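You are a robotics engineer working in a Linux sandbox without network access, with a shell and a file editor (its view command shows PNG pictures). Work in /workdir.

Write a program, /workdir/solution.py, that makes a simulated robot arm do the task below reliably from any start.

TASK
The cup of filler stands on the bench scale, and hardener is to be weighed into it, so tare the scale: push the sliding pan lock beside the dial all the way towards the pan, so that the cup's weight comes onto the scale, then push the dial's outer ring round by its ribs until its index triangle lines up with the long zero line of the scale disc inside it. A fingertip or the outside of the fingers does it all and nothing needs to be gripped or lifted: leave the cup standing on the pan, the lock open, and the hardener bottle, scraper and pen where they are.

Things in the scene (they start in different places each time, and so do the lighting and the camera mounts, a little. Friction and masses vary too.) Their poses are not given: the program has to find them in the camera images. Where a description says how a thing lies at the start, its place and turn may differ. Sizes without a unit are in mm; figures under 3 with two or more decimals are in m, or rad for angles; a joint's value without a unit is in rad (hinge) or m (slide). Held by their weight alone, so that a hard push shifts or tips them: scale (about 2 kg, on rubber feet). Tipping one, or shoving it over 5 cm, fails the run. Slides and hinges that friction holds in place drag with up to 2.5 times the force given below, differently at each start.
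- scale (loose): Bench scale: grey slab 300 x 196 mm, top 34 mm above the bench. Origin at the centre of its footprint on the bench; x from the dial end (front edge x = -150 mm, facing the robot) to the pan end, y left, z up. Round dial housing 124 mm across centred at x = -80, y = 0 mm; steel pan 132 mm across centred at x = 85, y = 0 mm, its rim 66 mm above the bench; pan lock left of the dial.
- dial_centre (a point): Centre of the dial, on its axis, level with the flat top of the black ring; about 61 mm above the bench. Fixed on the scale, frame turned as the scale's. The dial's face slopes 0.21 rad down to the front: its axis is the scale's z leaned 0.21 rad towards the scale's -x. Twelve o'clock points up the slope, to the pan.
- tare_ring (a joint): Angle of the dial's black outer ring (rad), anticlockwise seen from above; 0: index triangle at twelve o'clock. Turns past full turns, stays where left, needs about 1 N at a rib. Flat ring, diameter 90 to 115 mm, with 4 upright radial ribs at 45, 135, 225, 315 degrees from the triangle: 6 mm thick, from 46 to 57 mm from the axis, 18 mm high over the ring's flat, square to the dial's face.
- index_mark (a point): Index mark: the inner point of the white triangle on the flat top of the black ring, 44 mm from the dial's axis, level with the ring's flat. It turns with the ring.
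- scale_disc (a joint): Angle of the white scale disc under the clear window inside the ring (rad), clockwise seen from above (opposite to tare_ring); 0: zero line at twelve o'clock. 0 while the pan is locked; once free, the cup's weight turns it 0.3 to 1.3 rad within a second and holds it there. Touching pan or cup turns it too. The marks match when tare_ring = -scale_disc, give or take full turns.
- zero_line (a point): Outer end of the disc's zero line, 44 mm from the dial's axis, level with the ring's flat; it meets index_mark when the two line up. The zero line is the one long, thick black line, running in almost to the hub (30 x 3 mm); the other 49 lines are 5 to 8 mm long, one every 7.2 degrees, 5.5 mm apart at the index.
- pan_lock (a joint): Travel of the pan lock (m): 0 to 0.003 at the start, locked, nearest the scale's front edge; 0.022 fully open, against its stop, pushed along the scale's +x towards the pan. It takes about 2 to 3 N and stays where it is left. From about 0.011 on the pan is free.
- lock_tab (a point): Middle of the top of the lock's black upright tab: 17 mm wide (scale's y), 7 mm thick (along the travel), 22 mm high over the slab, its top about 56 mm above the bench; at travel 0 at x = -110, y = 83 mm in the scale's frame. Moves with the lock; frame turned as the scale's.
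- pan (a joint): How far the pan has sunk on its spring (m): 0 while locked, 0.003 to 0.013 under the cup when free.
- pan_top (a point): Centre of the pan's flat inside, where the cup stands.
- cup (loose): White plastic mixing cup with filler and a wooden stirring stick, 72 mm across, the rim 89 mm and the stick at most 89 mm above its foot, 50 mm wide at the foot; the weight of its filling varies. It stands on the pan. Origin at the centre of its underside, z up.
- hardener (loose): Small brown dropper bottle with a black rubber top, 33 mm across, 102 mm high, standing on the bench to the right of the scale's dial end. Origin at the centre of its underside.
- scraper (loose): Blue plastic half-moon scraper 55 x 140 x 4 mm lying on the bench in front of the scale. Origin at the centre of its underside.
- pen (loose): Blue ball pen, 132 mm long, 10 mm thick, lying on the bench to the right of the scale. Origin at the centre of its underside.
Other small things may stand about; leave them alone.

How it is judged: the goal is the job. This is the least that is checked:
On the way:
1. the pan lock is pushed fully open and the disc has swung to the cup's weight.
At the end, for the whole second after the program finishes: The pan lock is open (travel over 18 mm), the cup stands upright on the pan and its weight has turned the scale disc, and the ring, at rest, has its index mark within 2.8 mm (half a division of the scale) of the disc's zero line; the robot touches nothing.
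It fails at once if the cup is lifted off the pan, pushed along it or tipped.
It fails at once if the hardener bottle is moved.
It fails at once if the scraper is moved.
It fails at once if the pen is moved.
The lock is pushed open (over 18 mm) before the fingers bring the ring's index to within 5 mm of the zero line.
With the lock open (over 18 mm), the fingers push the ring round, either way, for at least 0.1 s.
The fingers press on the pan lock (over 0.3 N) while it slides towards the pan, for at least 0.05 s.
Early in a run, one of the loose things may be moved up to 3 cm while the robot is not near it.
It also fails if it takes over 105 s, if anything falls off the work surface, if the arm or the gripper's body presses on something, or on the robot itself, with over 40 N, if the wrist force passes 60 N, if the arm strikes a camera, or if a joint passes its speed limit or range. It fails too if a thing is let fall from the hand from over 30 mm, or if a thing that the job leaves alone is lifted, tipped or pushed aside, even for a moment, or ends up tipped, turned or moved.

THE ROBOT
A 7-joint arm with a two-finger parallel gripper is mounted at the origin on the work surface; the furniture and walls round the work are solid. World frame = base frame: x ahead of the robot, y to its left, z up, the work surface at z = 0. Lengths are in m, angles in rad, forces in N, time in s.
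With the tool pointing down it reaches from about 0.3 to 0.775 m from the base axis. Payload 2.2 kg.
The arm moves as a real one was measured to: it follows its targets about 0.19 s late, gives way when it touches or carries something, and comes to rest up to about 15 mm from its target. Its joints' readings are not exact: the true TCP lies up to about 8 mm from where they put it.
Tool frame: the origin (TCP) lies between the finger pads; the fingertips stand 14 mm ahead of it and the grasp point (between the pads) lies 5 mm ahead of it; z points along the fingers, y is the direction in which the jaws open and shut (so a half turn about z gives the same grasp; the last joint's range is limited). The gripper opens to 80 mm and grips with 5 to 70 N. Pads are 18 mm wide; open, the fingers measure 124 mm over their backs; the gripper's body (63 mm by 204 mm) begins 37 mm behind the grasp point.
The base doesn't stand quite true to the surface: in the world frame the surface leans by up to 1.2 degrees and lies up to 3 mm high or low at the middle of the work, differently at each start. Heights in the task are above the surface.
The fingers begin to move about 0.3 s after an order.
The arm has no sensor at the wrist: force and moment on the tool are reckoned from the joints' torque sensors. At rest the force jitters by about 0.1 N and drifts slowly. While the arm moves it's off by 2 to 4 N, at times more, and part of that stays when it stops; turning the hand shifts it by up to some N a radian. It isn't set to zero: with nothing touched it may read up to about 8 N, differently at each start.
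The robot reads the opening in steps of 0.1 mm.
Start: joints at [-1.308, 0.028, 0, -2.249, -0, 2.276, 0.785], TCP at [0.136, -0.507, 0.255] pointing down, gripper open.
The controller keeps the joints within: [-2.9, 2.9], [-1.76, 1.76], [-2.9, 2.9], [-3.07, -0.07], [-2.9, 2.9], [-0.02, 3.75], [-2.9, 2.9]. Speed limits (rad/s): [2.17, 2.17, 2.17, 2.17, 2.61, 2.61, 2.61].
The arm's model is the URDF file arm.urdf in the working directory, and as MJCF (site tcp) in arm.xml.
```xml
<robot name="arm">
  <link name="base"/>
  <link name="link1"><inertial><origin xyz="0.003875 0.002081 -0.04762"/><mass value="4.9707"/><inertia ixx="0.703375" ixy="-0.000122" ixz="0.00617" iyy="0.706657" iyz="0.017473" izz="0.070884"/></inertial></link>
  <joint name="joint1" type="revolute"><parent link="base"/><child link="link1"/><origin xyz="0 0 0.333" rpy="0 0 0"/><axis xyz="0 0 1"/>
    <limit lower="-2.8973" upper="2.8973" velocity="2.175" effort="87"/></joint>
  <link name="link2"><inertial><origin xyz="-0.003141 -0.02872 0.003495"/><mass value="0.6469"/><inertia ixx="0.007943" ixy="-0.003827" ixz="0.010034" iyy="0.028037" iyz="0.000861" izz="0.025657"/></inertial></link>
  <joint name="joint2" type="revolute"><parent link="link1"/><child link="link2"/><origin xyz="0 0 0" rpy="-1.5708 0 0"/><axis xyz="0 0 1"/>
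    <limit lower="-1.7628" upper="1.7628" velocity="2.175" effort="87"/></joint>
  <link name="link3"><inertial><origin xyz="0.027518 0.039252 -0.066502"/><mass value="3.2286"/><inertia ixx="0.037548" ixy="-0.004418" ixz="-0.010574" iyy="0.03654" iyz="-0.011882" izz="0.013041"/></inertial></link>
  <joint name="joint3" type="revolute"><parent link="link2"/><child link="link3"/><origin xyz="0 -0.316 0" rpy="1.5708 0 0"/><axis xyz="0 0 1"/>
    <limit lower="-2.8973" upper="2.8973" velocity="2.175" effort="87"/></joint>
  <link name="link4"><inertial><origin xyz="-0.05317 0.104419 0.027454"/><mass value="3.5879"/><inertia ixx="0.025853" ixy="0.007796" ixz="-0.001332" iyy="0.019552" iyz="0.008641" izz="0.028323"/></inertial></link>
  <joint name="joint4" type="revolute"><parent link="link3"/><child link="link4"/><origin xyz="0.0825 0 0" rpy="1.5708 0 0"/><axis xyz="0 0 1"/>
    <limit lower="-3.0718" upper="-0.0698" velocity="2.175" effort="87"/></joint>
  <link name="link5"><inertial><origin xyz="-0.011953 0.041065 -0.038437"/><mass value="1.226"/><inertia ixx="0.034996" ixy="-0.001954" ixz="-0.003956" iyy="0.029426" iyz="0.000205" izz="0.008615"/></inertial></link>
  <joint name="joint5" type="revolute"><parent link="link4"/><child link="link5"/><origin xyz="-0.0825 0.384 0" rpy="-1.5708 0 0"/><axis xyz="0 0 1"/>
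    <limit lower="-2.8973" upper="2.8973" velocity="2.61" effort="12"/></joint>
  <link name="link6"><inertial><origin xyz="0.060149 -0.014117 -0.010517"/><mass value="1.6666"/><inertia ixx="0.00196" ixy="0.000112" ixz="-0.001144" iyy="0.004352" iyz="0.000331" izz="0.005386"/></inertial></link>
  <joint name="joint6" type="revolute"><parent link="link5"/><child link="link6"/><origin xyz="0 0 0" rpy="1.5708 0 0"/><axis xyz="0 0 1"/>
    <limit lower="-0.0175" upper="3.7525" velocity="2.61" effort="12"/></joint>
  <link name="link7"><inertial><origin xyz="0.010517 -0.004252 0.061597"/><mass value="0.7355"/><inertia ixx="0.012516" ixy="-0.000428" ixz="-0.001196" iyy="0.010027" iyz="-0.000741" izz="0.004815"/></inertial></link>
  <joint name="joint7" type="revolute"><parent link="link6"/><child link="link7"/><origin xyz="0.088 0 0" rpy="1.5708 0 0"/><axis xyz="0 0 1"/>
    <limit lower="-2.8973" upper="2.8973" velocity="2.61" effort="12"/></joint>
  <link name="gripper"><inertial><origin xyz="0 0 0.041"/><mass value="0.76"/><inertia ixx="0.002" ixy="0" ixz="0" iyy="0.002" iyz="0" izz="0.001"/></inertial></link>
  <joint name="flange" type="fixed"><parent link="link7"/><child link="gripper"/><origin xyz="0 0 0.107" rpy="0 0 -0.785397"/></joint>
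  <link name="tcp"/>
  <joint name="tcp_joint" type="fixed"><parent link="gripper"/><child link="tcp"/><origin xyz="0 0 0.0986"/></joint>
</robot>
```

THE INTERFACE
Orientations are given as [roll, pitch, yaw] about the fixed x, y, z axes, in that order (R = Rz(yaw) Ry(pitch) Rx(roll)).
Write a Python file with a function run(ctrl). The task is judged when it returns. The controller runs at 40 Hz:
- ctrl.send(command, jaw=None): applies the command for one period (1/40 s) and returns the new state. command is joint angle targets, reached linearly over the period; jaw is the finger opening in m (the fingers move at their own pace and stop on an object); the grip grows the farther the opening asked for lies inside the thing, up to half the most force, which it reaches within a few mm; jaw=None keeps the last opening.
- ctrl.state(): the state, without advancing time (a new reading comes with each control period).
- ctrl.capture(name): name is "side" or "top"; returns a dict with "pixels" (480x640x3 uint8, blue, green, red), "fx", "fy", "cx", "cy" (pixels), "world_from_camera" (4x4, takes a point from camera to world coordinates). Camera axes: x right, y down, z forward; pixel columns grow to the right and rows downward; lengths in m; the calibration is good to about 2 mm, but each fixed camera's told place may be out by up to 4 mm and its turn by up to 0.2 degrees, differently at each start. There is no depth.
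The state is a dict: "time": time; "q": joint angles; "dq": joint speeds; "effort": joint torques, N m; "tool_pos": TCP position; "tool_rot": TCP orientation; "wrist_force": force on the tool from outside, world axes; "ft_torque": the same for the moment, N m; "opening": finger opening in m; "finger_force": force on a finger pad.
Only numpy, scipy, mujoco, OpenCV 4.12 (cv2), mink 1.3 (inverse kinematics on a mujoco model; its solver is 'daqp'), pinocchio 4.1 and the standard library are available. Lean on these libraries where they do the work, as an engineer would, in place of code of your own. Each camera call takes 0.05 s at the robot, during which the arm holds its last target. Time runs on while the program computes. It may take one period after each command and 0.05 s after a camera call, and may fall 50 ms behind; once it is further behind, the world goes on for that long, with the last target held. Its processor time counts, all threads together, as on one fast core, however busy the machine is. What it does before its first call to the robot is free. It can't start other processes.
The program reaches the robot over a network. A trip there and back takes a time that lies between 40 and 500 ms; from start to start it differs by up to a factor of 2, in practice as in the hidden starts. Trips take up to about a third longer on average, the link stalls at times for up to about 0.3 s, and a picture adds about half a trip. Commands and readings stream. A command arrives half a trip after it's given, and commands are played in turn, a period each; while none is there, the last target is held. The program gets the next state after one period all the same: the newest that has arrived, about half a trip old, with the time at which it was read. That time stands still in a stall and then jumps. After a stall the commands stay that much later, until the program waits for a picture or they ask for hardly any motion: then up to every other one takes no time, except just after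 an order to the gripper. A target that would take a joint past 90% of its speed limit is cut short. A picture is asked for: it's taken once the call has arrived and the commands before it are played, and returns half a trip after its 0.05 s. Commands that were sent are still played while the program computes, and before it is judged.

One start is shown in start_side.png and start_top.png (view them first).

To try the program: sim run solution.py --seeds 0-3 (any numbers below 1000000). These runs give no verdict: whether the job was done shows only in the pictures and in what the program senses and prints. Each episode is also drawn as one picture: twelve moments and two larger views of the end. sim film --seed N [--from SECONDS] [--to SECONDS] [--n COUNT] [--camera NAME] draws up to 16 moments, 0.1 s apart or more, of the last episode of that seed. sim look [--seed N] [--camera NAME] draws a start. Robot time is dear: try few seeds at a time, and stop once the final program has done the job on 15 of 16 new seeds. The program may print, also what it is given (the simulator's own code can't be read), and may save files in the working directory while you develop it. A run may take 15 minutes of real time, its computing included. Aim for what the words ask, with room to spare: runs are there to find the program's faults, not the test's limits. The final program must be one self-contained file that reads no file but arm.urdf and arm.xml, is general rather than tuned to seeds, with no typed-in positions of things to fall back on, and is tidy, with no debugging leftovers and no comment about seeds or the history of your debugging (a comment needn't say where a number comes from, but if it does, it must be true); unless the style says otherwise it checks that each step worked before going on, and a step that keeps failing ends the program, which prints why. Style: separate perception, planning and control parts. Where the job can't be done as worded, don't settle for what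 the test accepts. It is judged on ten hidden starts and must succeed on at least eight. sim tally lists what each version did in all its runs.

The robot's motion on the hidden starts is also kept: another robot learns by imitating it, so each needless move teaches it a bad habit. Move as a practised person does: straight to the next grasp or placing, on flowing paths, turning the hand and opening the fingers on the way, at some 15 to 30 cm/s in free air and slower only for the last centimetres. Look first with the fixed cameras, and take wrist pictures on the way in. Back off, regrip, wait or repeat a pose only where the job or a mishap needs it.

View /workdir/start_side.png

View /workdir/start_top.png

```bash
cd /workdir; ls -la; cat arm.xml; sim --help; nproc
```

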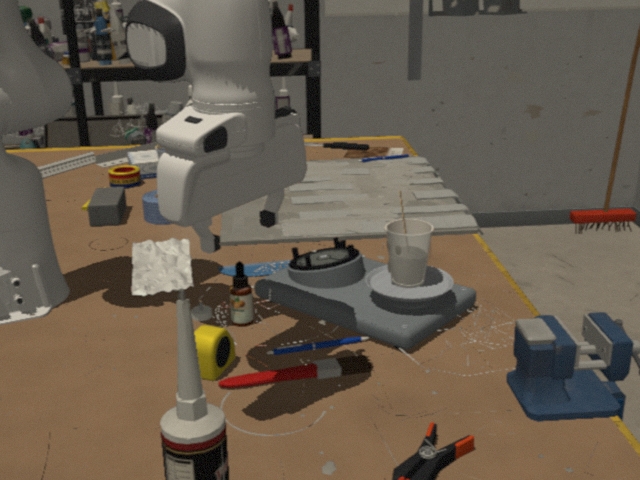

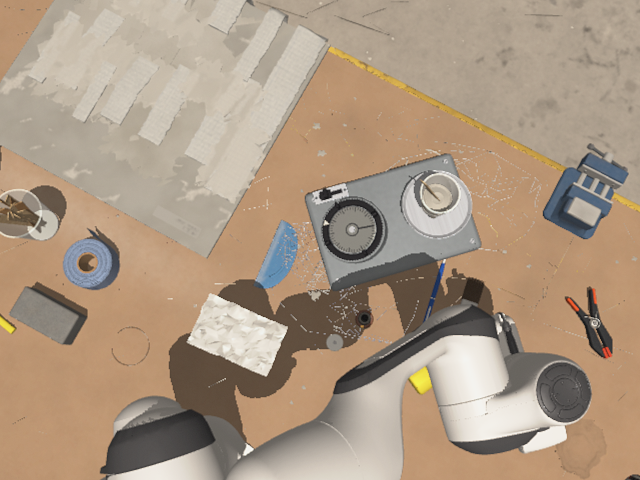

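```text
total 896
drwxr-xr-x  3 agent agent   4096 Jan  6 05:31 .
drwxr-xr-x 23 root  root    4096 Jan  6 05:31 ..
-rw-r--r--  1 agent agent   3571 Jan  1  1970 arm.urdf
-rw-r--r--  1 agent agent   2543 Jan  1  1970 arm.xml
drwxr-xr-x  2 agent agent   4096 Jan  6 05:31 pics
-rw-r--r--  1 agent agent 494616 Jan  1  1970 start_side.png
-rw-r--r--  1 agent agent 398478 Jan  1  1970 start_top.png
<mujoco model="arm">
  <compiler angle="radian" eulerseq="XYZ"/>
  <worldbody>
    <body name="link1" pos="0 0 0.333" euler="0 0 0">
      <joint name="joint1" axis="0 0 1" range="-2.8973 2.8973" armature="0.187"/>
      <inertial pos="0.003875 0.002081 -0.04762" mass="4.9707" fullinertia="0.703375 0.706657 0.070884 -0.000122 0.00617 0.017473"/>
      <body name="link2" pos="0 0 0" euler="-1.5708 0 0">
        <joint name="joint2" axis="0 0 1" range="-1.7628 1.7628" armature="0.0886"/>
        <inertial pos="-0.003141 -0.02872 0.003495" mass="0.6469" fullinertia="0.007943 0.028037 0.025657 -0.003827 0.010034 0.000861"/>
        <body name="link3" pos="0 -0.316 0" euler="1.5708 0 0">
          <joint name="joint3" axis="0 0 1" range="-2.8973 2.8973" armature="0.0942"/>
          <inertial pos="0.027518 0.039252 -0.066502" mass="3.2286" fullinertia="0.037548 0.03654 0.013041 -0.004418 -0.010574 -0.011882"/>
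          <body name="link4" pos="0.0825 0 0" euler="1.5708 0 0">
            <joint name="joint4" axis="0 0 1" range="-3.0718 -0.0698" armature="0.119"/>
            <inertial pos="-0.05317 0.104419 0.027454" mass="3.5879" fullinertia="0.025853 0.019552 0.028323 0.007796 -0.001332 0.008641"/>
            <body name="link5" pos="-0.0825 0.384 0" euler="-1.5708 0 0">
              <joint name="joint5" axis="0 0 1" range="-2.8973 2.8973" armature="0.0706"/>
              <inertial pos="-0.011953 0.041065 -0.038437" mass="1.226" fullinertia="0.034996 0.029426 0.008615 -0.001954 -0.003956 0.000205"/>
              <body name="link6" pos="0 0 0" euler="1.5708 0 0">
                <joint name="joint6" axis="0 0 1" range="-0.0175 3.7525" armature="0.0382"/>
                <inertial pos="0.060149 -0.014117 -0.010517" mass="1.6666" fullinertia="0.00196 0.004352 0.005386 0.000112 -0.001144 0.000331"/>
                <body name="link7" pos="0.088 0 0" euler="1.5708 0 0">
                  <joint name="joint7" axis="0 0 1" range="-2.8973 2.8973" armature="0.0348"/>
                  <inertial pos="0.010517 -0.004252 0.061597" mass="0.7355" fullinertia="0.012516 0.010027 0.004815 -0.000428 -0.001196 -0.000741"/>
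                  <body name="gripper" pos="0 0 0.107" euler="0 0 -0.785397">
                    <inertial pos="0 0 0.041" mass="0.76" diaginertia="0.002 0.002 0.001"/>
                    <site name="tcp" pos="0 0 0.0986"/>
                  </body>
                </body>
              </body>
            </body>
          </body>
        </body>
      </body>
    </body>
  </worldbody>
</mujoco>usage: sim [-h] {run,look,film,tally} ...

positional arguments:
  {run,look,film,tally}

options:
  -h, --help            show this help message and exit
4
```

```bash
cd /workdir; for c in run look film tally; do sim $c --help; done; sim look --seed 1; ls pics; python3 -c "
import cv2
a=cv2.imread('start_top.png');print(a.shape)
cv2.imwrite('/tmp/a.png',cv2.resize(a[140:310,290:500],None,fx=6,fy=6,interpolation=cv2.INTER_CUBIC))
a=cv2.imread('start_side.png')
cv2.imwrite('/tmp/b.png',cv2.resize(a[180:360,240:490],None,fx=5,fy=5,interpolation=cv2.INTER_CUBIC))"
```

View /tmp/a.png

View /tmp/b.png

```text
usage: sim run [-h] [--seeds SEEDS] [--film] program

positional arguments:
  program

options:
  -h, --help     show this help message and exit
  --seeds SEEDS
  --film
usage: sim look [-h] [--seed SEED] [--camera CAMERA]

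options:
  -h, --help       show this help message and exit
  --seed SEED
  --camera CAMERA
usage: sim film [-h] [--seed SEED] [--from START] [--to STOP] [--n N]
                [--camera CAMERA]

options:
  -h, --help       show this help message and exit
  --seed SEED
  --from START
  --to STOP
  --n N
  --camera CAMERA
usage: sim tally [-h] [program]

positional arguments:
  program

options:
  -h, --help  show this help message and exit
picture: /workdir/pics/look_1.png
look_1.png
(480, 640, 3)
```

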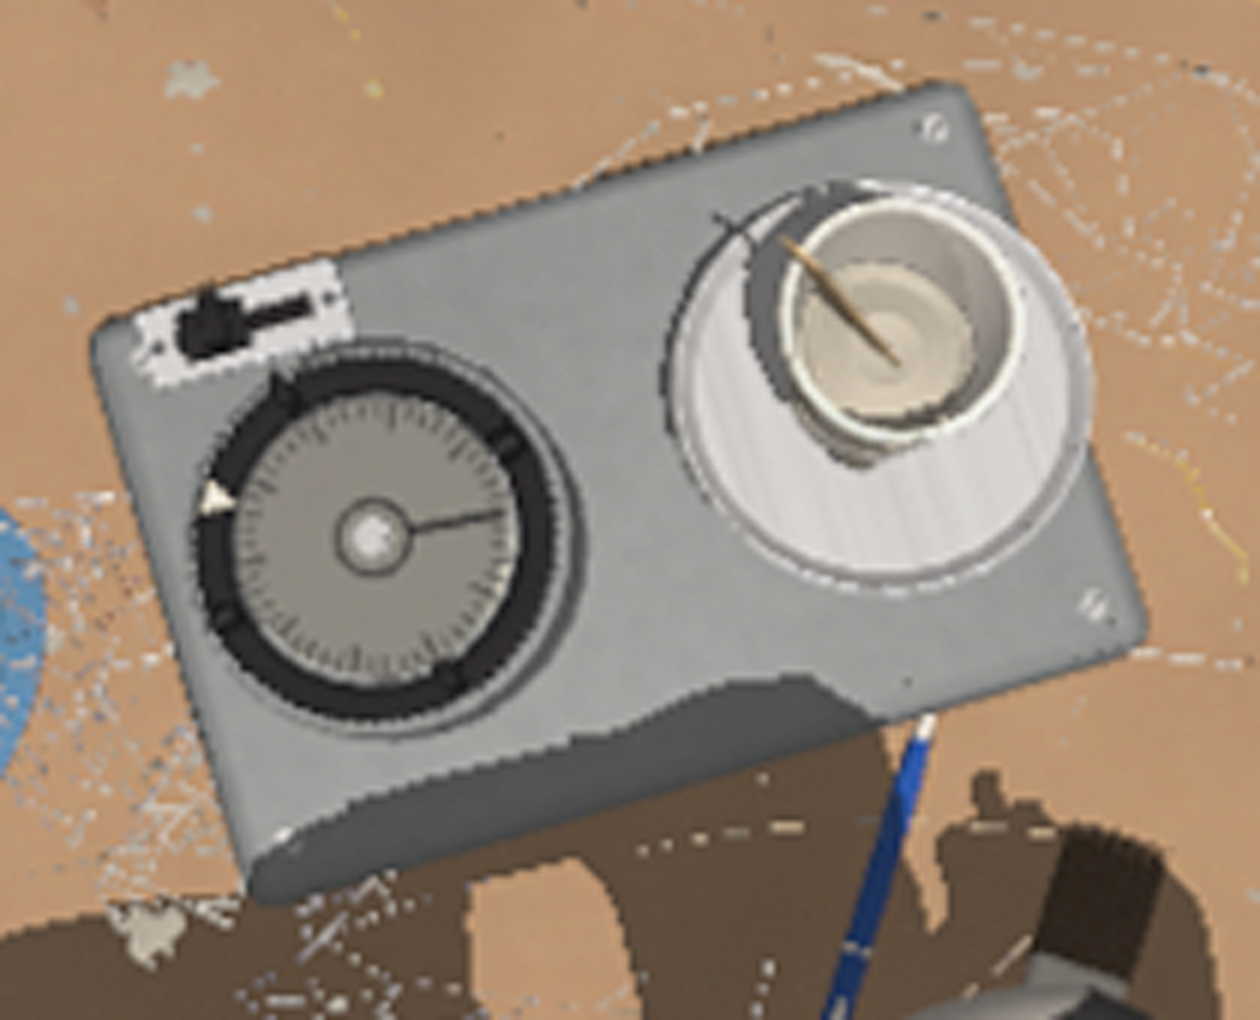

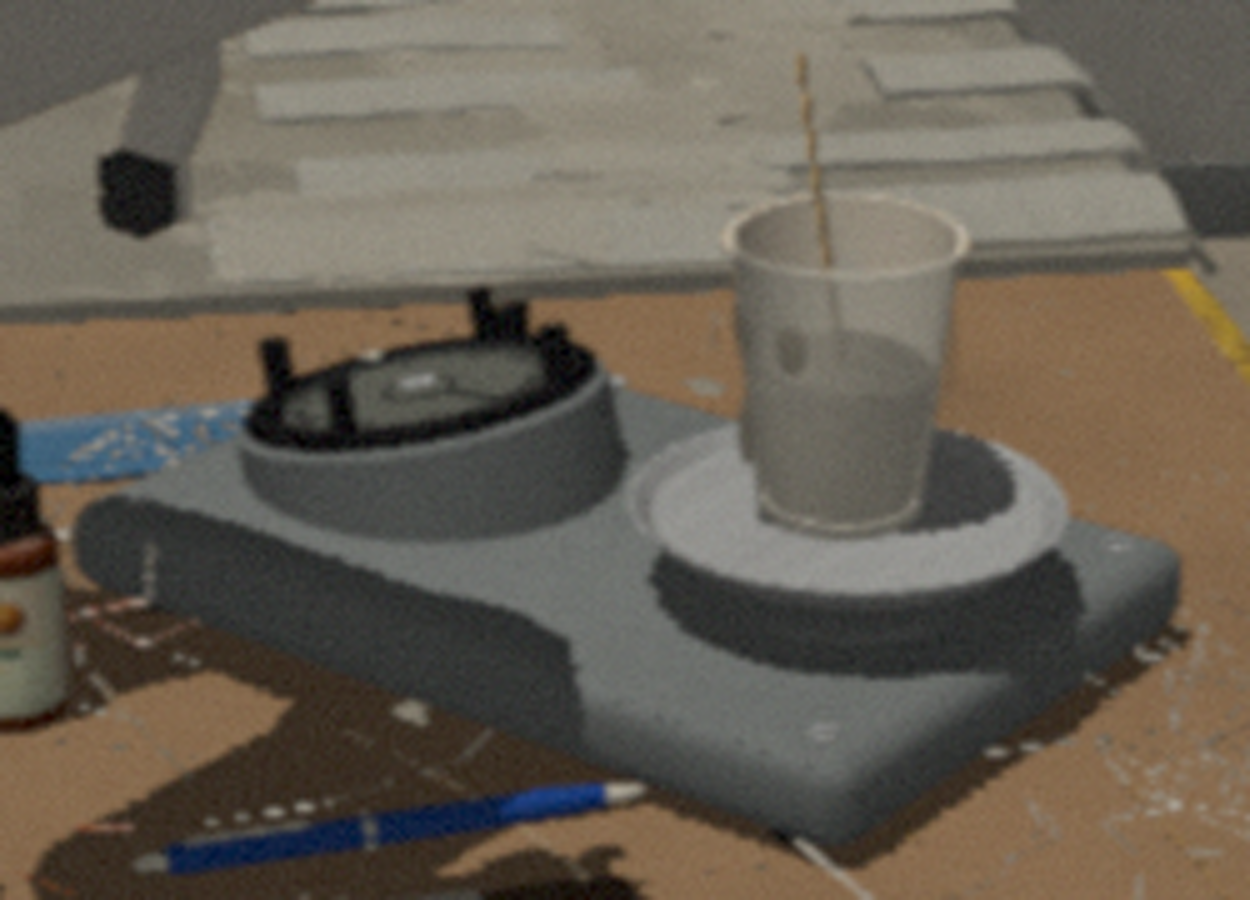

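```bash
cd /workdir; for s in 2 3 4 5 6 7 8; do sim look --seed $s; done; sim look --seed 1 --camera top; ls pics; python3 -c "
import cv2,glob
for f in sorted(glob.glob('pics/*')): print(f,cv2.imread(f).shape)"
```

View /workdir/pics/look_2.png

```text
picture: /workdir/pics/look_2.png
picture: /workdir/pics/look_3.png
picture: /workdir/pics/look_4.png
picture: /workdir/pics/look_5.png
picture: /workdir/pics/look_6.png
picture: /workdir/pics/look_7.png
picture: /workdir/pics/look_8.png
picture: /workdir/pics/look_9.png
look_1.png
look_2.png
look_3.png
look_4.png
look_5.png
look_6.png
look_7.png
look_8.png
look_9.png
pics/look_1.png (480, 640, 3)
pics/look_2.png (480, 640, 3)
pics/look_3.png (480, 640, 3)
pics/look_4.png (480, 640, 3)
pics/look_5.png (480, 640, 3)
pics/look_6.png (480, 640, 3)
pics/look_7.png (480, 640, 3)
pics/look_8.png (480, 640, 3)
pics/look_9.png (480, 640, 3)
```

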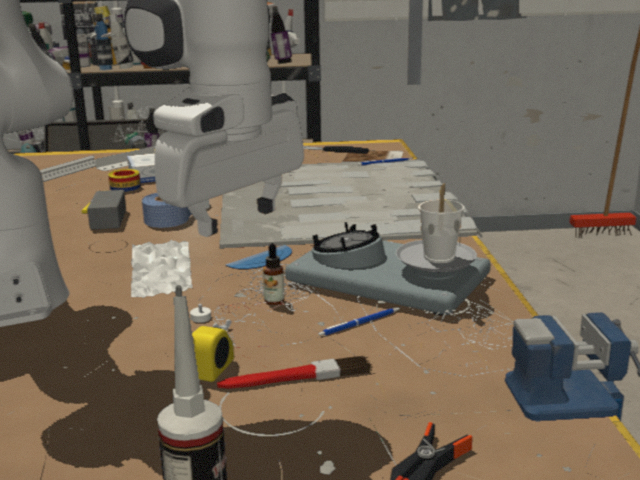

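```bash
cd /workdir; mkdir -p dev/looks; for s in $(seq 0 23); do f=$(sim look --seed $s --camera top | cut -d' ' -f2); mv $f dev/looks/top_$s.png; done; python3 -c "
import cv2,numpy as np
ims=[cv2.imread(f'dev/looks/top_{s}.png')[90:370,230:550] for s in range(24)]
cv2.imwrite('/tmp/a.png',np.vstack([np.hstack(ims[i*6:i*6+6]) for i in range(4)]))"
cat > dev/grab.py <<'E'
import numpy as np, pickle, time
def run(ctrl):
    s=ctrl.state()
    d={'s':s,'top':ctrl.capture('top'),'side':ctrl.capture('side'),'top2':ctrl.capture('top')}
    print(s, ctrl.state()['time'])
    for k in('top','side'): print({a:b for a,b in d[k].items() if a!='pixels'})
    pickle.dump(d,open('/workdir/dev/grab_%d.pkl'%int(time.time()*1000),'wb'))
E
sim run dev/grab.py --seeds 0-1; ls dev
```

View /tmp/a.png

```text
seed 0: ran (2.14 s)
  peaks (forces smoothed over 0.04 s; joint_speed as a share of its limit): {'wrist_N': 0.06, 'joint_speed': 0.0}
  printed:
    {'time': 0.0, 'q': array([-1.30810429e+00,  2.72597809e-02,  1.33723305e-04, -2.25226039e+00,
           -1.47555797e-08,  2.27603074e+00,  7.85408095e-01]), 'dq': array([-5.99742255e-04, -2.69330527e-04, -7.11517243e-04, -8.40171518e-05,
           -4.17583548e-05,  1.20527534e-03,  4.89150286e-04]), 'effort': array([ -1.83242735, -31.88371418,  -1.7982791 ,  24.46929839,
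             0.26597487,   3.44783722,   0.22983091]), 'tool_pos': array([ 0.13603458, -0.50561061,  0.25342923]), 'tool_rot': array([-3.14158906,  0.00348942, -1.30798168]), 'wrist_force': array([ 2.42747799,  2.82059137, -4.60679505]), 'ft_torque': array([ 0.46342373, -0.18498878,  0.12888627]), 'finger_force': 0.0, 'opening': 0.08049999999999999} 0.7667
    {'fx': 712.0355811692268, 'fy': 712.0355811692268, 'cx': 333.1595023051557, 'cy': 233.83878908332898, 'world_from_camera': array([[ 0.00402467, -0.98582705,  0.16771654,  0.19629287],
           [-0.99995427, -0.00251252,  0.00922733, -0.24883891],
           [-0.00867516, -0.16774601, -0.98579208,  1.37017569],
           [ 0.        ,  0.        ,  0.        ,  1.        ]])}
    {'fx': 802.9460819702165, 'fy': 802.9460819702165, 'cx': 312.8789765868881, 'cy': 237.4460358492122, 'world_from_camera': array([[ 0.81624208, -0.21699904,  0.53540666, -0.30161453],
           [-0.57705293, -0.26205762,  0.77352163, -1.28037694],
           [-0.02754605, -0.94033889, -0.33912239,  0.52182804],
           [ 0.        ,  0.        ,  0.        ,  1.        ]])}
seed 1: ran (2.48 s)
  peaks (forces smoothed over 0.04 s; joint_speed as a share of its limit): {'wrist_N': 0.05, 'joint_speed': 0.0}
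  printed:
    {'time': 0.0, 'q': array([-1.30809897e+00,  2.72564831e-02,  1.01077166e-04, -2.25227560e+00,
            1.49518936e-06,  2.27603924e+00,  7.85397610e-01]), 'dq': array([-5.28953844e-04,  6.05087073e-05,  4.99180565e-04,  3.64567690e-04,
            2.97704715e-05,  4.09226248e-04,  6.44930078e-04]), 'effort': array([  1.06598609, -29.96997468,   1.09352696,  20.77328041,
             0.50825715,   2.09111465,   0.09588037]), 'tool_pos': array([ 0.13601982, -0.50561047,  0.25342512]), 'tool_rot': array([-3.14158877,  0.00349284, -1.30799949]), 'wrist_force': array([-0.08970046, -4.00442704, -1.22341723]), 'ft_torque': array([-0.00342683, -0.01229997,  0.00531787]), 'finger_force': 0.0, 'opening': 0.08049999999999999} 1.0667
    {'fx': 712.0355811692268, 'fy': 712.0355811692268, 'cx': 333.1595023051557, 'cy': 233.83878908332898, 'world_from_camera': array([[-0.01909601, -0.99169317,  0.12720064,  0.22069001],
           [-0.99979516,  0.01808694, -0.0090833 , -0.2435367 ],
           [ 0.00670718, -0.12734804, -0.99183542,  1.36754879],
           [ 0.        ,  0.        ,  0.        ,  1.        ]])}
    {'fx': 802.9460819702165, 'fy': 802.9460819702165, 'cx': 312.8789765868881, 'cy': 237.4460358492122, 'world_from_camera': array([[ 0.82192529, -0.23807273,  0.51745549, -0.27499484],
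           [-0.56915163, -0.30742121,  0.76259991, -1.26869349],
           [-0.02247745, -0.92131079, -0.38817675,  0.56563727],
           [ 0.        ,  0.        ,  0.        ,  1.        ]])}
2 run
grab.py
grab_1799213617586.pkl
grab_1799213617708.pkl
looks
```

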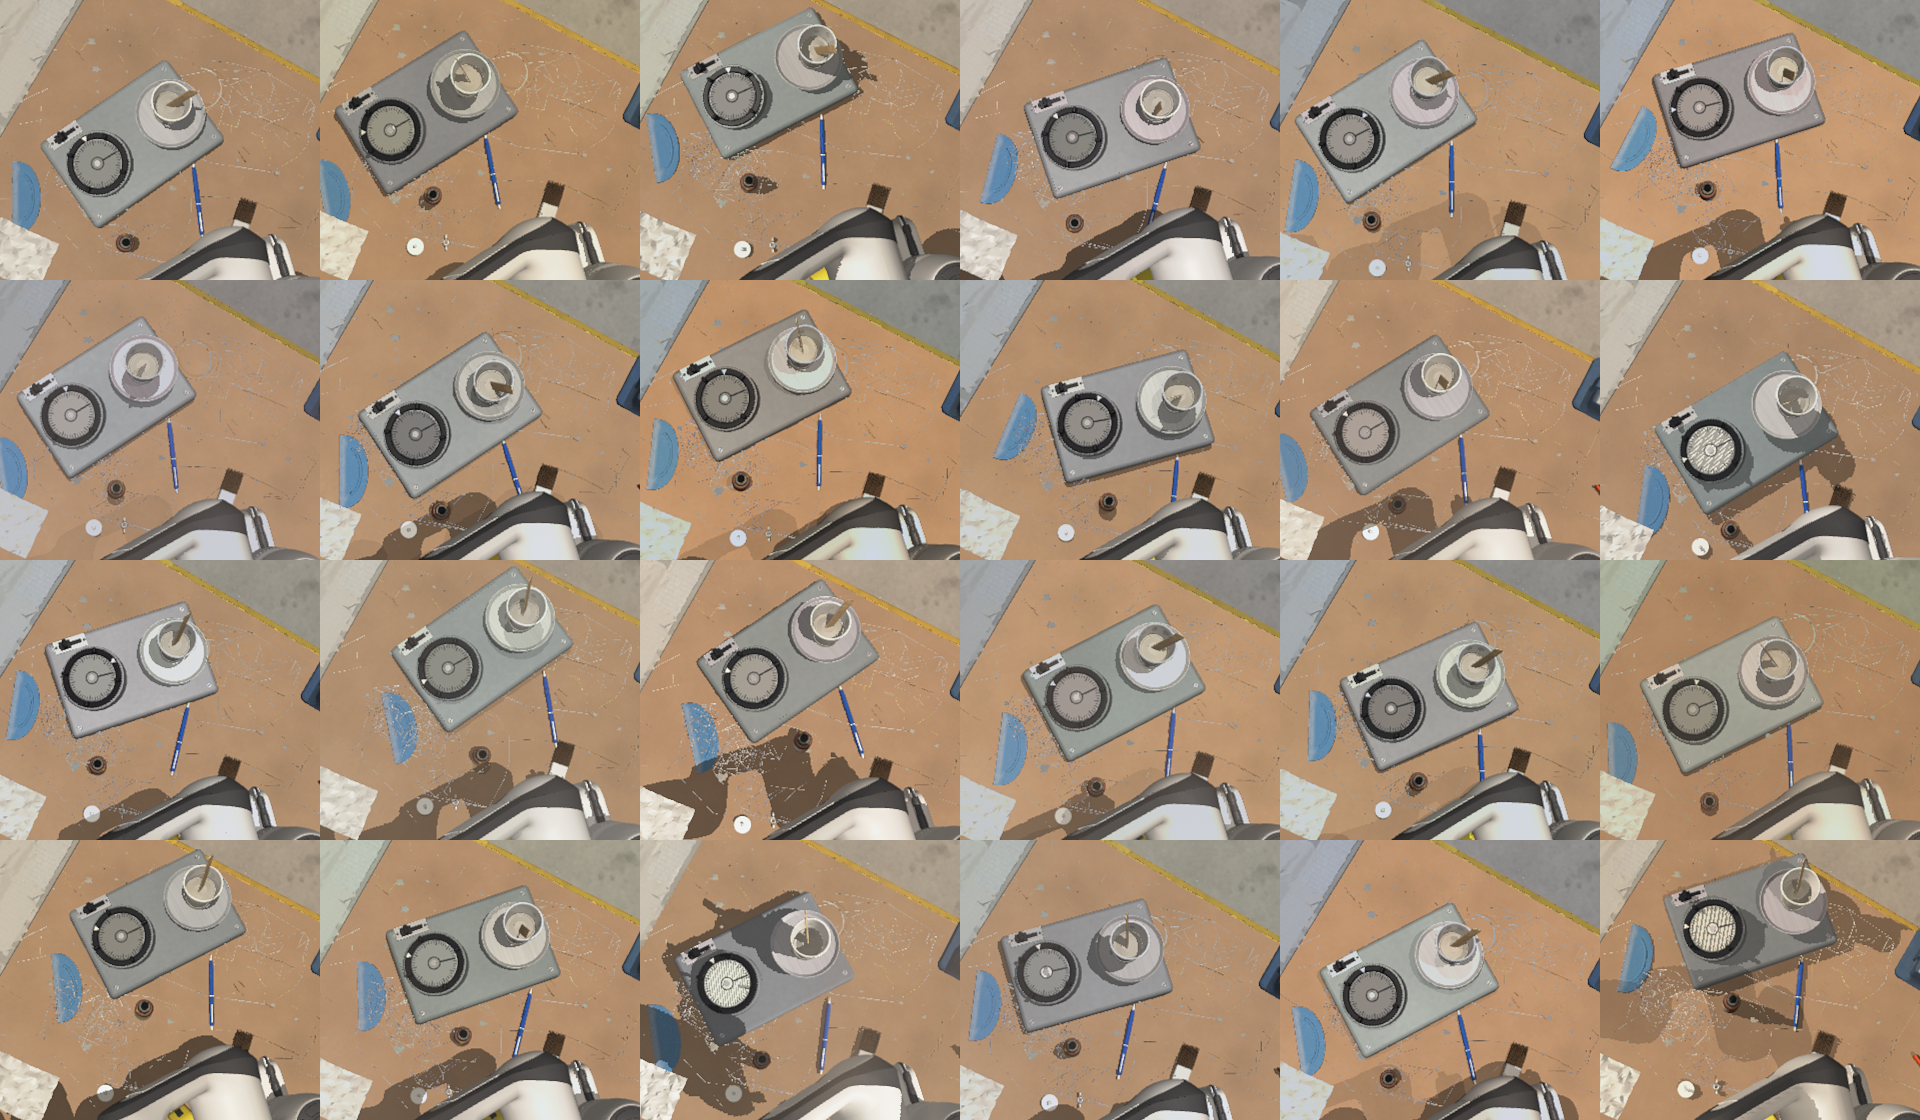

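```bash
cd /workdir; python3 -c "
import cv2,numpy as np
c={0:(97,163),2:(732-640,96),11:(1711-1600,451-280),20:(727-640,983-840),23:(1712-1600,928-840),7:(415-320,434-280),12:(92,678-560),21:(1046-960,972-840)}
ims=[]
for s,(x,y) in c.items():
  a=cv2.imread(f'dev/looks/top_{s}.png')[90+y-52:90+y+44,230+x-52:230+x+44]
  ims.append(cv2.resize(a,None,fx=5,fy=5,interpolation=cv2.INTER_CUBIC))
cv2.imwrite('/tmp/a.png',np.vstack([np.hstack(ims[i*4:i*4+4]) for i in range(2)]))"; ls pics
```

View /tmp/a.png

```text
look_1.png
look_2.png
look_3.png
look_4.png
look_5.png
look_6.png
look_7.png
look_8.png
look_9.png
```

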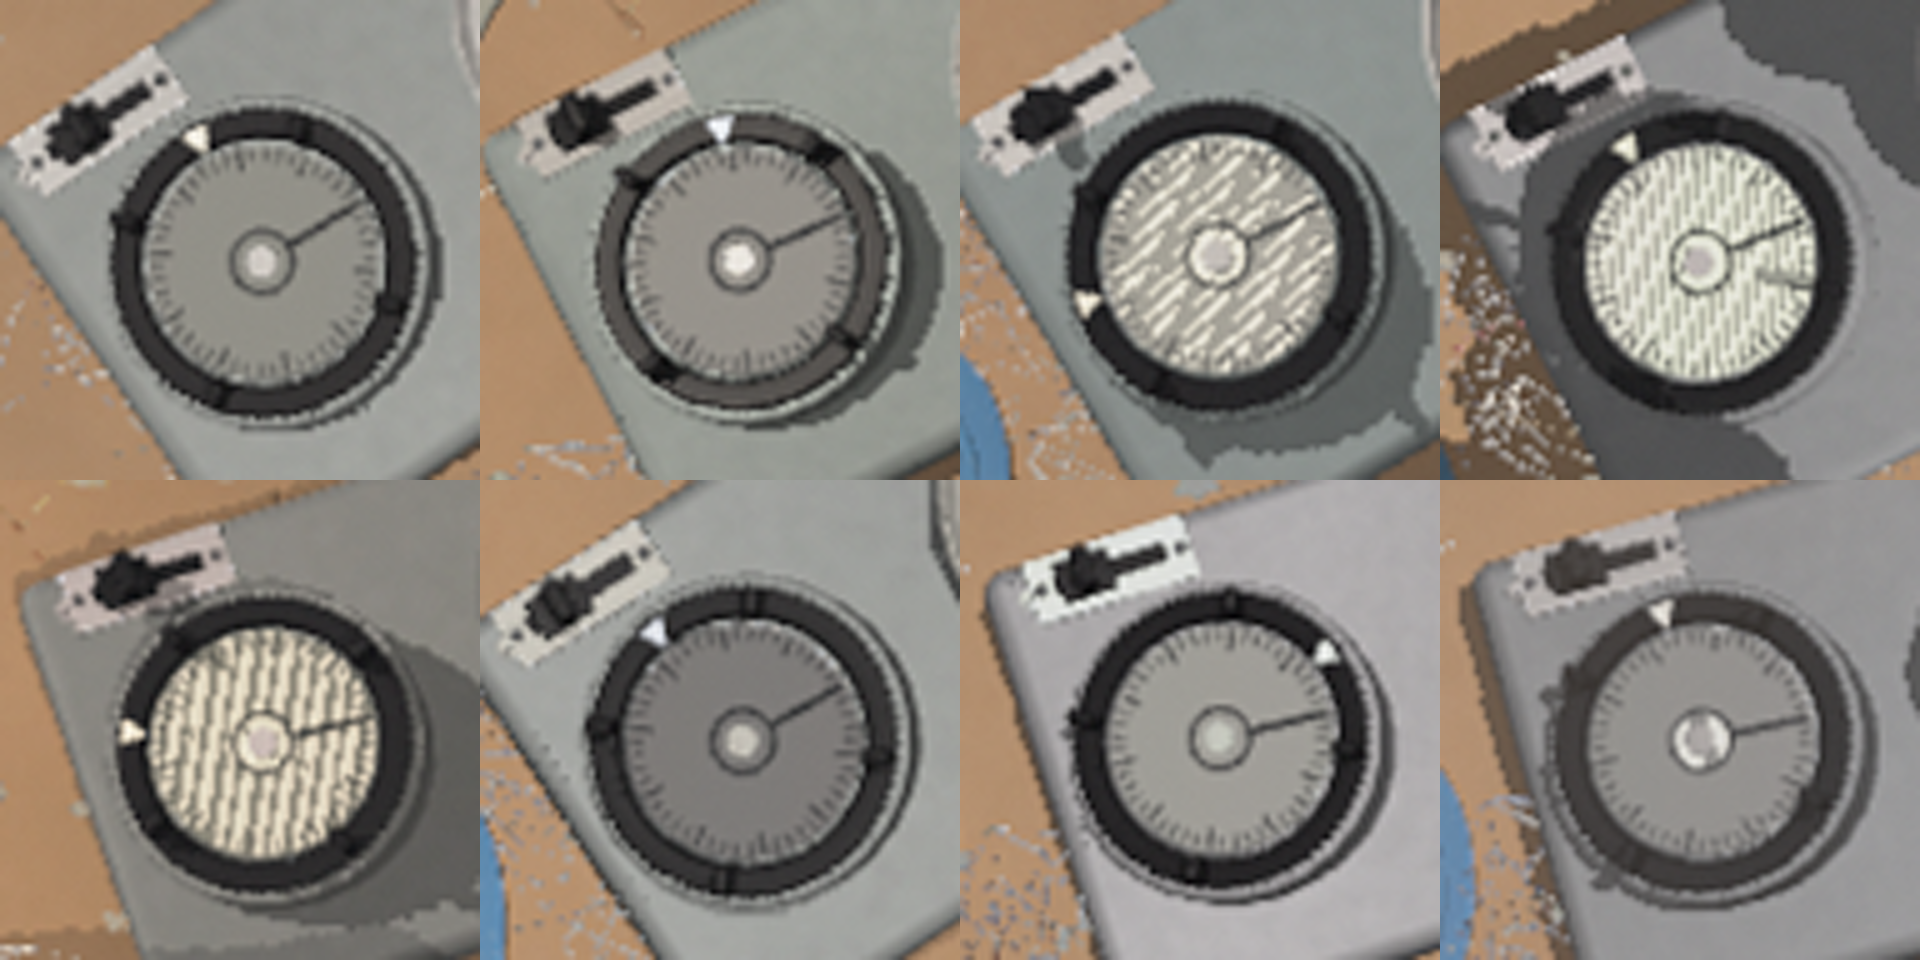

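```bash
cd /workdir; cat > dev/per0.py <<'E'
import cv2, numpy as np
from scipy.spatial.transform import Rotation
from scipy.optimize import least_squares
from scipy.ndimage import map_coordinates, gaussian_filter1d
def Rz(a): return Rotation.from_euler('z',a).as_matrix()
def Ry(a): return Rotation.from_euler('y',a).as_matrix()
class View:
    def __init__(s,c):
        s.px=c['pixels']; s.gray=cv2.cvtColor(s.px,cv2.COLOR_BGR2GRAY).astype(np.float32)
        s.f=np.array([c['fx'],c['fy']]); s.c=np.array([c['cx'],c['cy']]); T=np.array(c['world_from_camera']); s.R=T[:3,:3]; s.o=T[:3,3]
    def project(s,p):
        q=(p-s.o)@s.R; return q[...,:2]/q[...,2:]*s.f+s.c
    def sample(s,p,img=None):
        uv=s.project(p); return map_coordinates(s.gray if img is None else img,[uv[...,1],uv[...,0]],order=1,mode='nearest')
def find(v):
    st=0.002
    x,y=np.meshgrid(np.arange(0.15,0.8,st),np.arange(-0.65,0.2,st),indexing='ij')
    P=np.stack([x,y,np.full_like(x,0.061)],-1)
    im=np.log(v.sample(P)+10).astype(np.float32)
    k=np.arange(-33,34)*st; r=np.hypot(*np.meshgrid(k,k))
    t=(1-((r>0.045)&(r<0.0575))).astype(np.float32)
    sc=cv2.matchTemplate(im,t,cv2.TM_CCOEFF_NORMED)
    i,j=np.unravel_index(sc.argmax(),sc.shape)
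    s2=sc.copy(); s2[max(i-15,0):i+15,max(j-15,0):j+15]=0
    return P[i+33,j+33],sc.max(),s2.max()
def polar(c,R,r,a,h=0):
    r,a=np.broadcast_arrays(r,a)
    return c+np.stack([r*np.cos(a),r*np.sin(a),np.full(r.shape,h)],-1)@R.T
def zero(v,c,R,h=0):
    a=np.radians(np.arange(0,360,0.5))[:,None]; r=np.arange(0.016,0.038,0.001)[None]
    g=lambda d: np.log(v.sample(polar(c,R,r,a+d/r,h))+10)
    s=(np.minimum(g(0.004),g(-0.004))-g(0)).mean(1)
    s=gaussian_filter1d(s,2,mode='wrap')
    return a[s.argmax(),0],s.max()
if __name__=='__main__':
    import pickle,glob
    g=[pickle.load(open(f,'rb')) for f in sorted(glob.glob('dev/grab_*.pkl'))]
    ims=[]
    for s in range(24):
        cc=dict(g[0]['top']); cc['pixels']=cv2.imread(f'dev/looks/top_{s}.png')
        v=View(cc); c,s1,s2=find(v); h=-1.1
        for _ in range(2):
            a,zs=zero(v,c,Rz(h)@Ry(-0.21)); h=(h+a+np.pi)%(2*np.pi)-np.pi
        print(s,c.round(3),round(s1,2),round(s2,2),np.degrees(h).round(1),zs.round(2))
    for d in g:
        v=View(d['top']); c,_,_=find(v); h=-1.1
        for _ in range(2):
            a,zs=zero(v,c,Rz(h)@Ry(-0.21)); h=(h+a+np.pi)%(2*np.pi)-np.pi
        print(c,h, np.abs(d['top']['pixels'].astype(int)-d['top2']['pixels']).mean())
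        for k in('top','side'):
            v=View(d[k]); uv=v.project(c); x,y=uv.astype(int)
            im=cv2.resize(v.px[y-50:y+50,x-60:x+60],None,fx=7,fy=7,interpolation=cv2.INTER_CUBIC)
            for r in(0.045,0.0575):
                for p in v.project(polar(c,Rz(h)@Ry(-0.21),r,np.arange(0,6.28,0.15))):
                    cv2.circle(im,tuple(((p-[x-60,y-50]+.5)*7).astype(int)),1,(0,0,255),-1)
            ims.append(im)
    cv2.imwrite('/tmp/a.png',np.vstack([np.hstack(ims[:2]),np.hstack(ims[2:])]))
E
python3 dev/per0.py
```

View /tmp/a.png

```text
0 [ 0.384 -0.226  0.061] 0.82 0.24 -60.5 0.5
1 [ 0.446 -0.174  0.061] 0.83 0.28 -62.5 0.51
2 [ 0.51  -0.216  0.061] 0.56 0.29 -64.0 0.47
3 [ 0.432 -0.254  0.061] 0.79 0.23 -76.5 0.44
4 [ 0.43  -0.174  0.061] 0.83 0.29 -64.5 0.55
5 [ 0.49  -0.228  0.061] 0.77 0.29 -79.5 0.53
6 [ 0.436 -0.176  0.061] 0.8 0.32 -59.5 0.49
7 [ 0.4   -0.222  0.061] 0.81 0.28 -61.0 0.49
8 [ 0.468 -0.202  0.061] 0.77 0.28 -68.5 0.52
9 [ 0.422 -0.282  0.061] 0.81 0.28 -81.5 0.53
10 [ 0.404 -0.202  0.061] 0.82 0.3 -63.0 0.47
11 [ 0.37  -0.25   0.061] 0.81 0.29 -63.0 0.42
12 [ 0.47  -0.216  0.061] 0.79 0.25 -78.5 0.55
13 [ 0.488 -0.282  0.061] 0.81 0.26 -61.5 0.43
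14 [ 0.468 -0.256  0.061] 0.85 0.28 -61.0 0.53
15 [ 0.432 -0.26   0.061] 0.8 0.29 -65.5 0.43
16 [ 0.41  -0.25   0.061] 0.77 0.26 -73.0 0.5
17 [ 0.41  -0.218  0.061] 0.81 0.29 -70.5 0.44
18 [ 0.512 -0.27   0.061] 0.77 0.24 -68.0 0.48
19 [ 0.46  -0.256  0.061] 0.81 0.26 -79.5 0.51
20 [ 0.42  -0.206  0.061] 0.75 0.27 -68.0 0.55
21 [ 0.442 -0.204  0.061] 0.78 0.25 -80.0 0.4
22 [ 0.398 -0.216  0.061] 0.76 0.28 -65.0 0.48
23 [ 0.526 -0.254  0.061] 0.76 0.27 -79.0 0.48
[ 0.384 -0.226  0.061] -1.056366768700142 0.5955034722222222
[ 0.416 -0.194  0.061] -1.1087266462599707 0.59275390625
```

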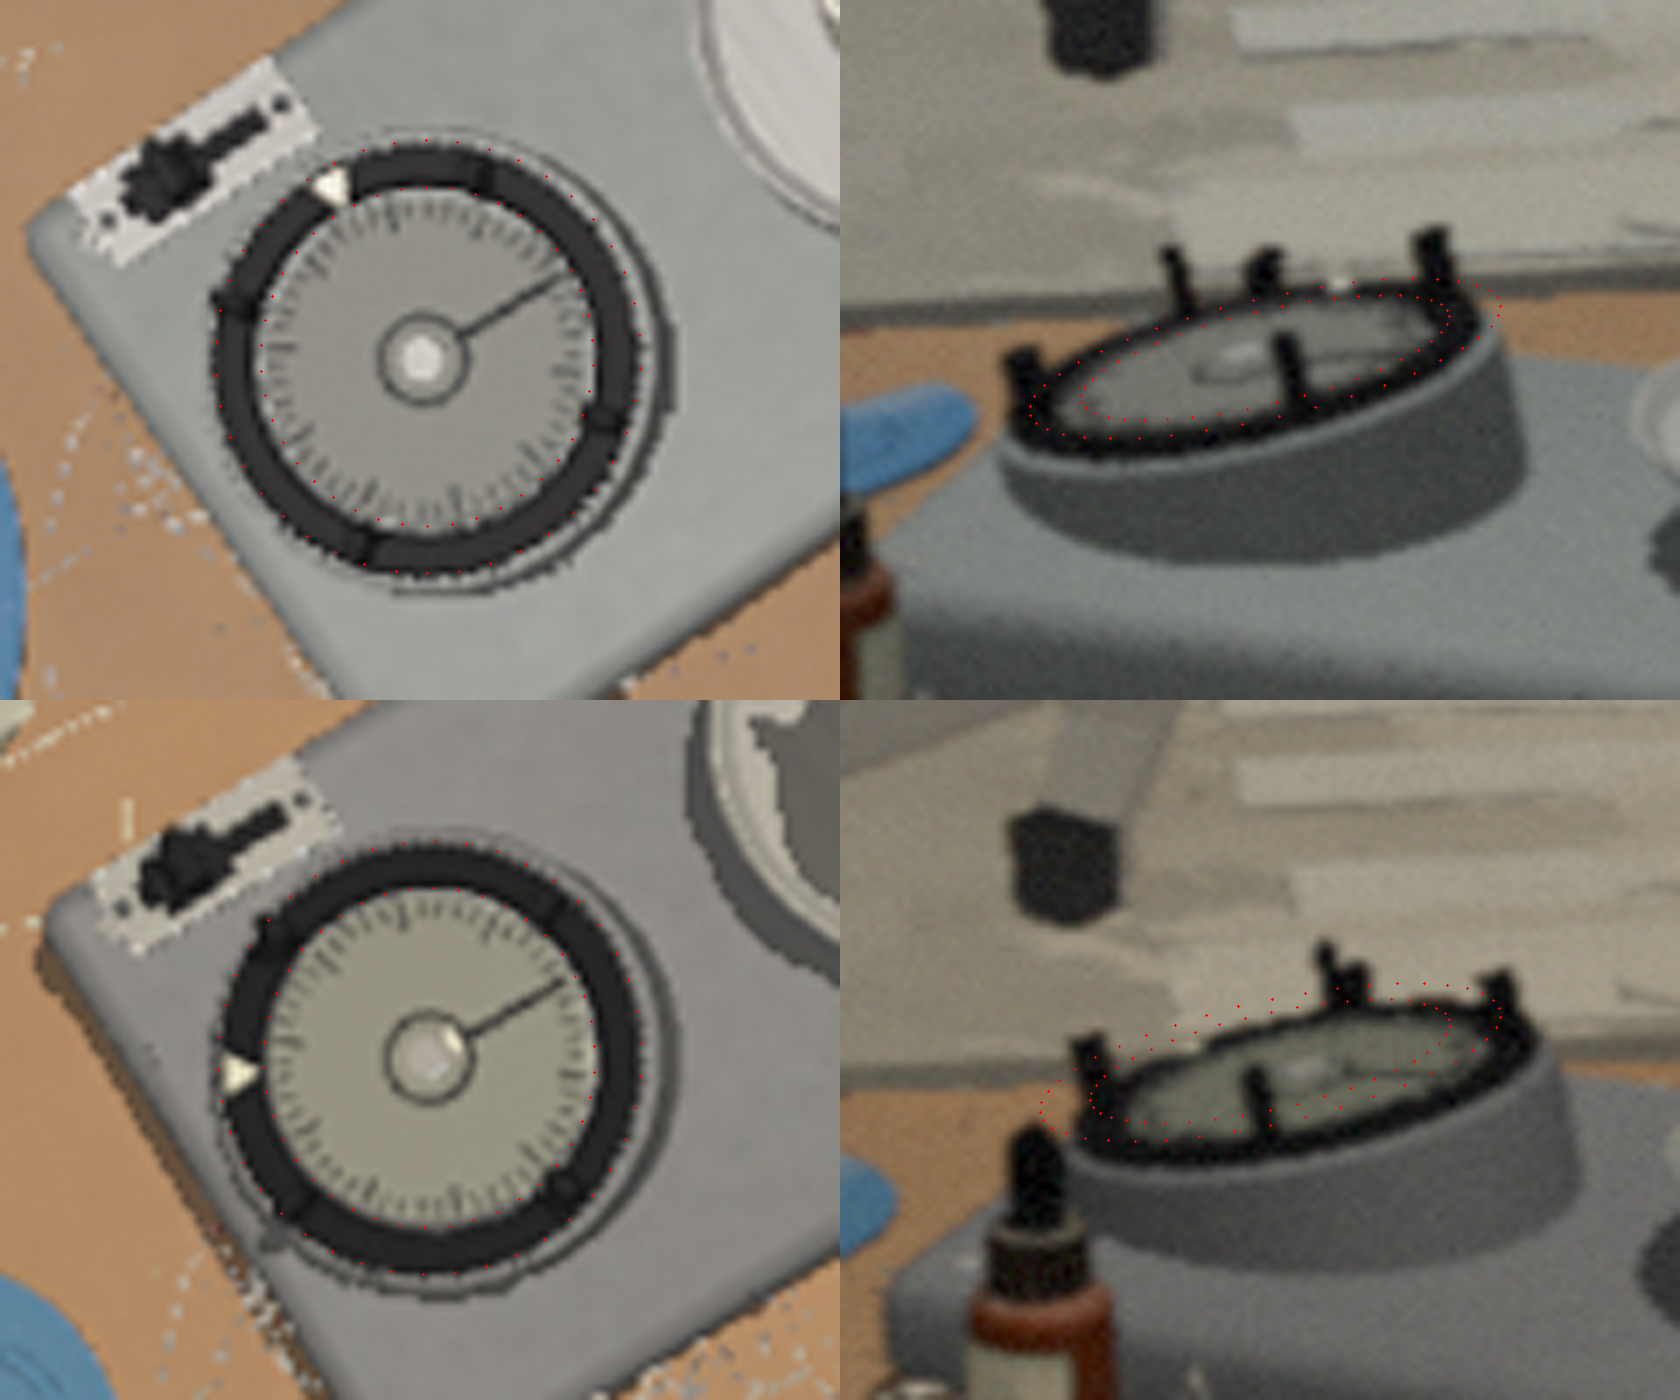

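```bash
cd /workdir; cat > dev/exp1.py <<'E'
import sys; sys.path.insert(0,'/workdir/dev')
import numpy as np, pickle, time, mujoco, mink
from scipy.spatial.transform import Rotation, Slerp
E
sed '/^if __name__/,$d' dev/per0.py >> dev/exp1.py; cat >> dev/exp1.py <<'E'
def run(ctrl):
    m=mujoco.MjModel.from_xml_path('/workdir/arm.xml'); cfg=mink.Configuration(m)
    ft=mink.FrameTask('tcp','site',1.0,0.5); pt=mink.PostureTask(m,1e-2)
    s=ctrl.state(); q0=np.array([-1.308,0.028,0,-2.249,0,2.276,0.785]); cfg.update(q0); 
    log=[];caps=[]
    def cap(n):
        c=ctrl.capture(n); caps.append((n,len(log),c,ctrl.state())); return c
    def ik(p,R):
        ft.set_target(mink.SE3.from_rotation_and_translation(mink.SO3.from_matrix(R),p-R[:,2]*0.014))
        for _ in range(3):
            pt.set_target(cfg.q)
            cfg.integrate_inplace(mink.solve_ik(cfg,[ft,pt],1,'daqp'),1)
        return cfg.q.copy()
    T=cfg.get_transform_frame_to_world('tcp','site'); cur=[T.translation()+T.rotation().as_matrix()[:,2]*0.014,T.rotation().as_matrix()]
    def send(p,R):
        q=ik(p,R); s=ctrl.send(q,0.0); log.append((p,R,q,s)); cur[:]=p,R
    def move(p,R,T):
        p0,R0=cur; sl=Slerp([0,1],Rotation.from_matrix([R0,R]))
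        for u in np.linspace(0,1,int(T*40)+1)[1:]:
            u=min(1,u**3*(10-15*u+6*u*u)); send(p0+(p-p0)*u,sl(u).as_matrix())
    def hold(T):
        for _ in range(int(T*40)): send(*cur)
    v=View(cap('top')); cap('side'); c,_,_=find(v); h=-1.1
    for _ in range(2):
        a,zs=zero(v,c,Rz(h)@Ry(-0.21)); h=(h+a+np.pi)%(2*np.pi)-np.pi
    Rt=lambda L: Rz(h)@Ry(-np.radians(L))@np.diag([1,-1,-1])
    hv=c+Rz(h)@[-0.06,0.085,0.045]
    move(hv+[0,0,0.04],Rt(35),2.5); move(hv,Rt(35),0.6); hold(1.5); cap('top'); cap('side')
    move(hv,Rt(25),0.8); hold(1); cap('top'); cap('side')
    D=Rz(h)@Ry(-0.21)
    P=lambda a: polar(c,D,0.052,np.radians(a),0.042)
    move(P(250),Rt(28),1.2); hold(1); cap('top'); cap('side')
    def arc(a0,a1,T):
        for u in np.linspace(0,1,int(T*40)+1)[1:]:
            u=u*u*(3-2*u); send(P(a0+(a1-a0)*u),Rt(28))
    arc(250,170,1.5); hold(1); cap('top'); arc(170,160,0.8); hold(1); arc(160,156,0.5); hold(1); arc(156,154,0.5); hold(1)
    arc(154,110,1); hold(1); cap('top'); cap('side'); arc(110,65,1); hold(1); cap('top'); cap('side');
    pickle.dump(dict(log=log,caps=caps,c=c,h=h),open('/workdir/dev/e1_%d.pkl'%int(c[0]*1000),'wb'))
E
sim run dev/exp1.py --seeds 0-1; ls dev pics; python3 -c "import matplotlib"
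```

```text
seed 0: ran (24.94 s)
  peaks (forces smoothed over 0.04 s; joint_speed as a share of its limit): {'wrist_N': 1.05, 'joint_speed': 0.88}
seed 1: ran (26.39 s)
  peaks (forces smoothed over 0.04 s; joint_speed as a share of its limit): {'wrist_N': 1.13, 'joint_speed': 0.88}
seed 0 drawn, picture: /workdir/pics/film_4_0.png
seed 1 drawn, picture: /workdir/pics/film_4_1.png
2 run
dev:
e1_384.pkl
e1_416.pkl
exp1.py
grab.py
grab_1799213617586.pkl
grab_1799213617708.pkl
looks
per0.py

pics:
film_4_0.png
film_4_1.png
look_1.png
look_2.png
look_3.png
look_4.png
look_5.png
look_6.png
look_7.png
look_8.png
look_9.png
Traceback (most recent call last):
  File "<string>", line 1, in <module>
    import matplotlib
ModuleNotFoundError: No module named 'matplotlib'
```

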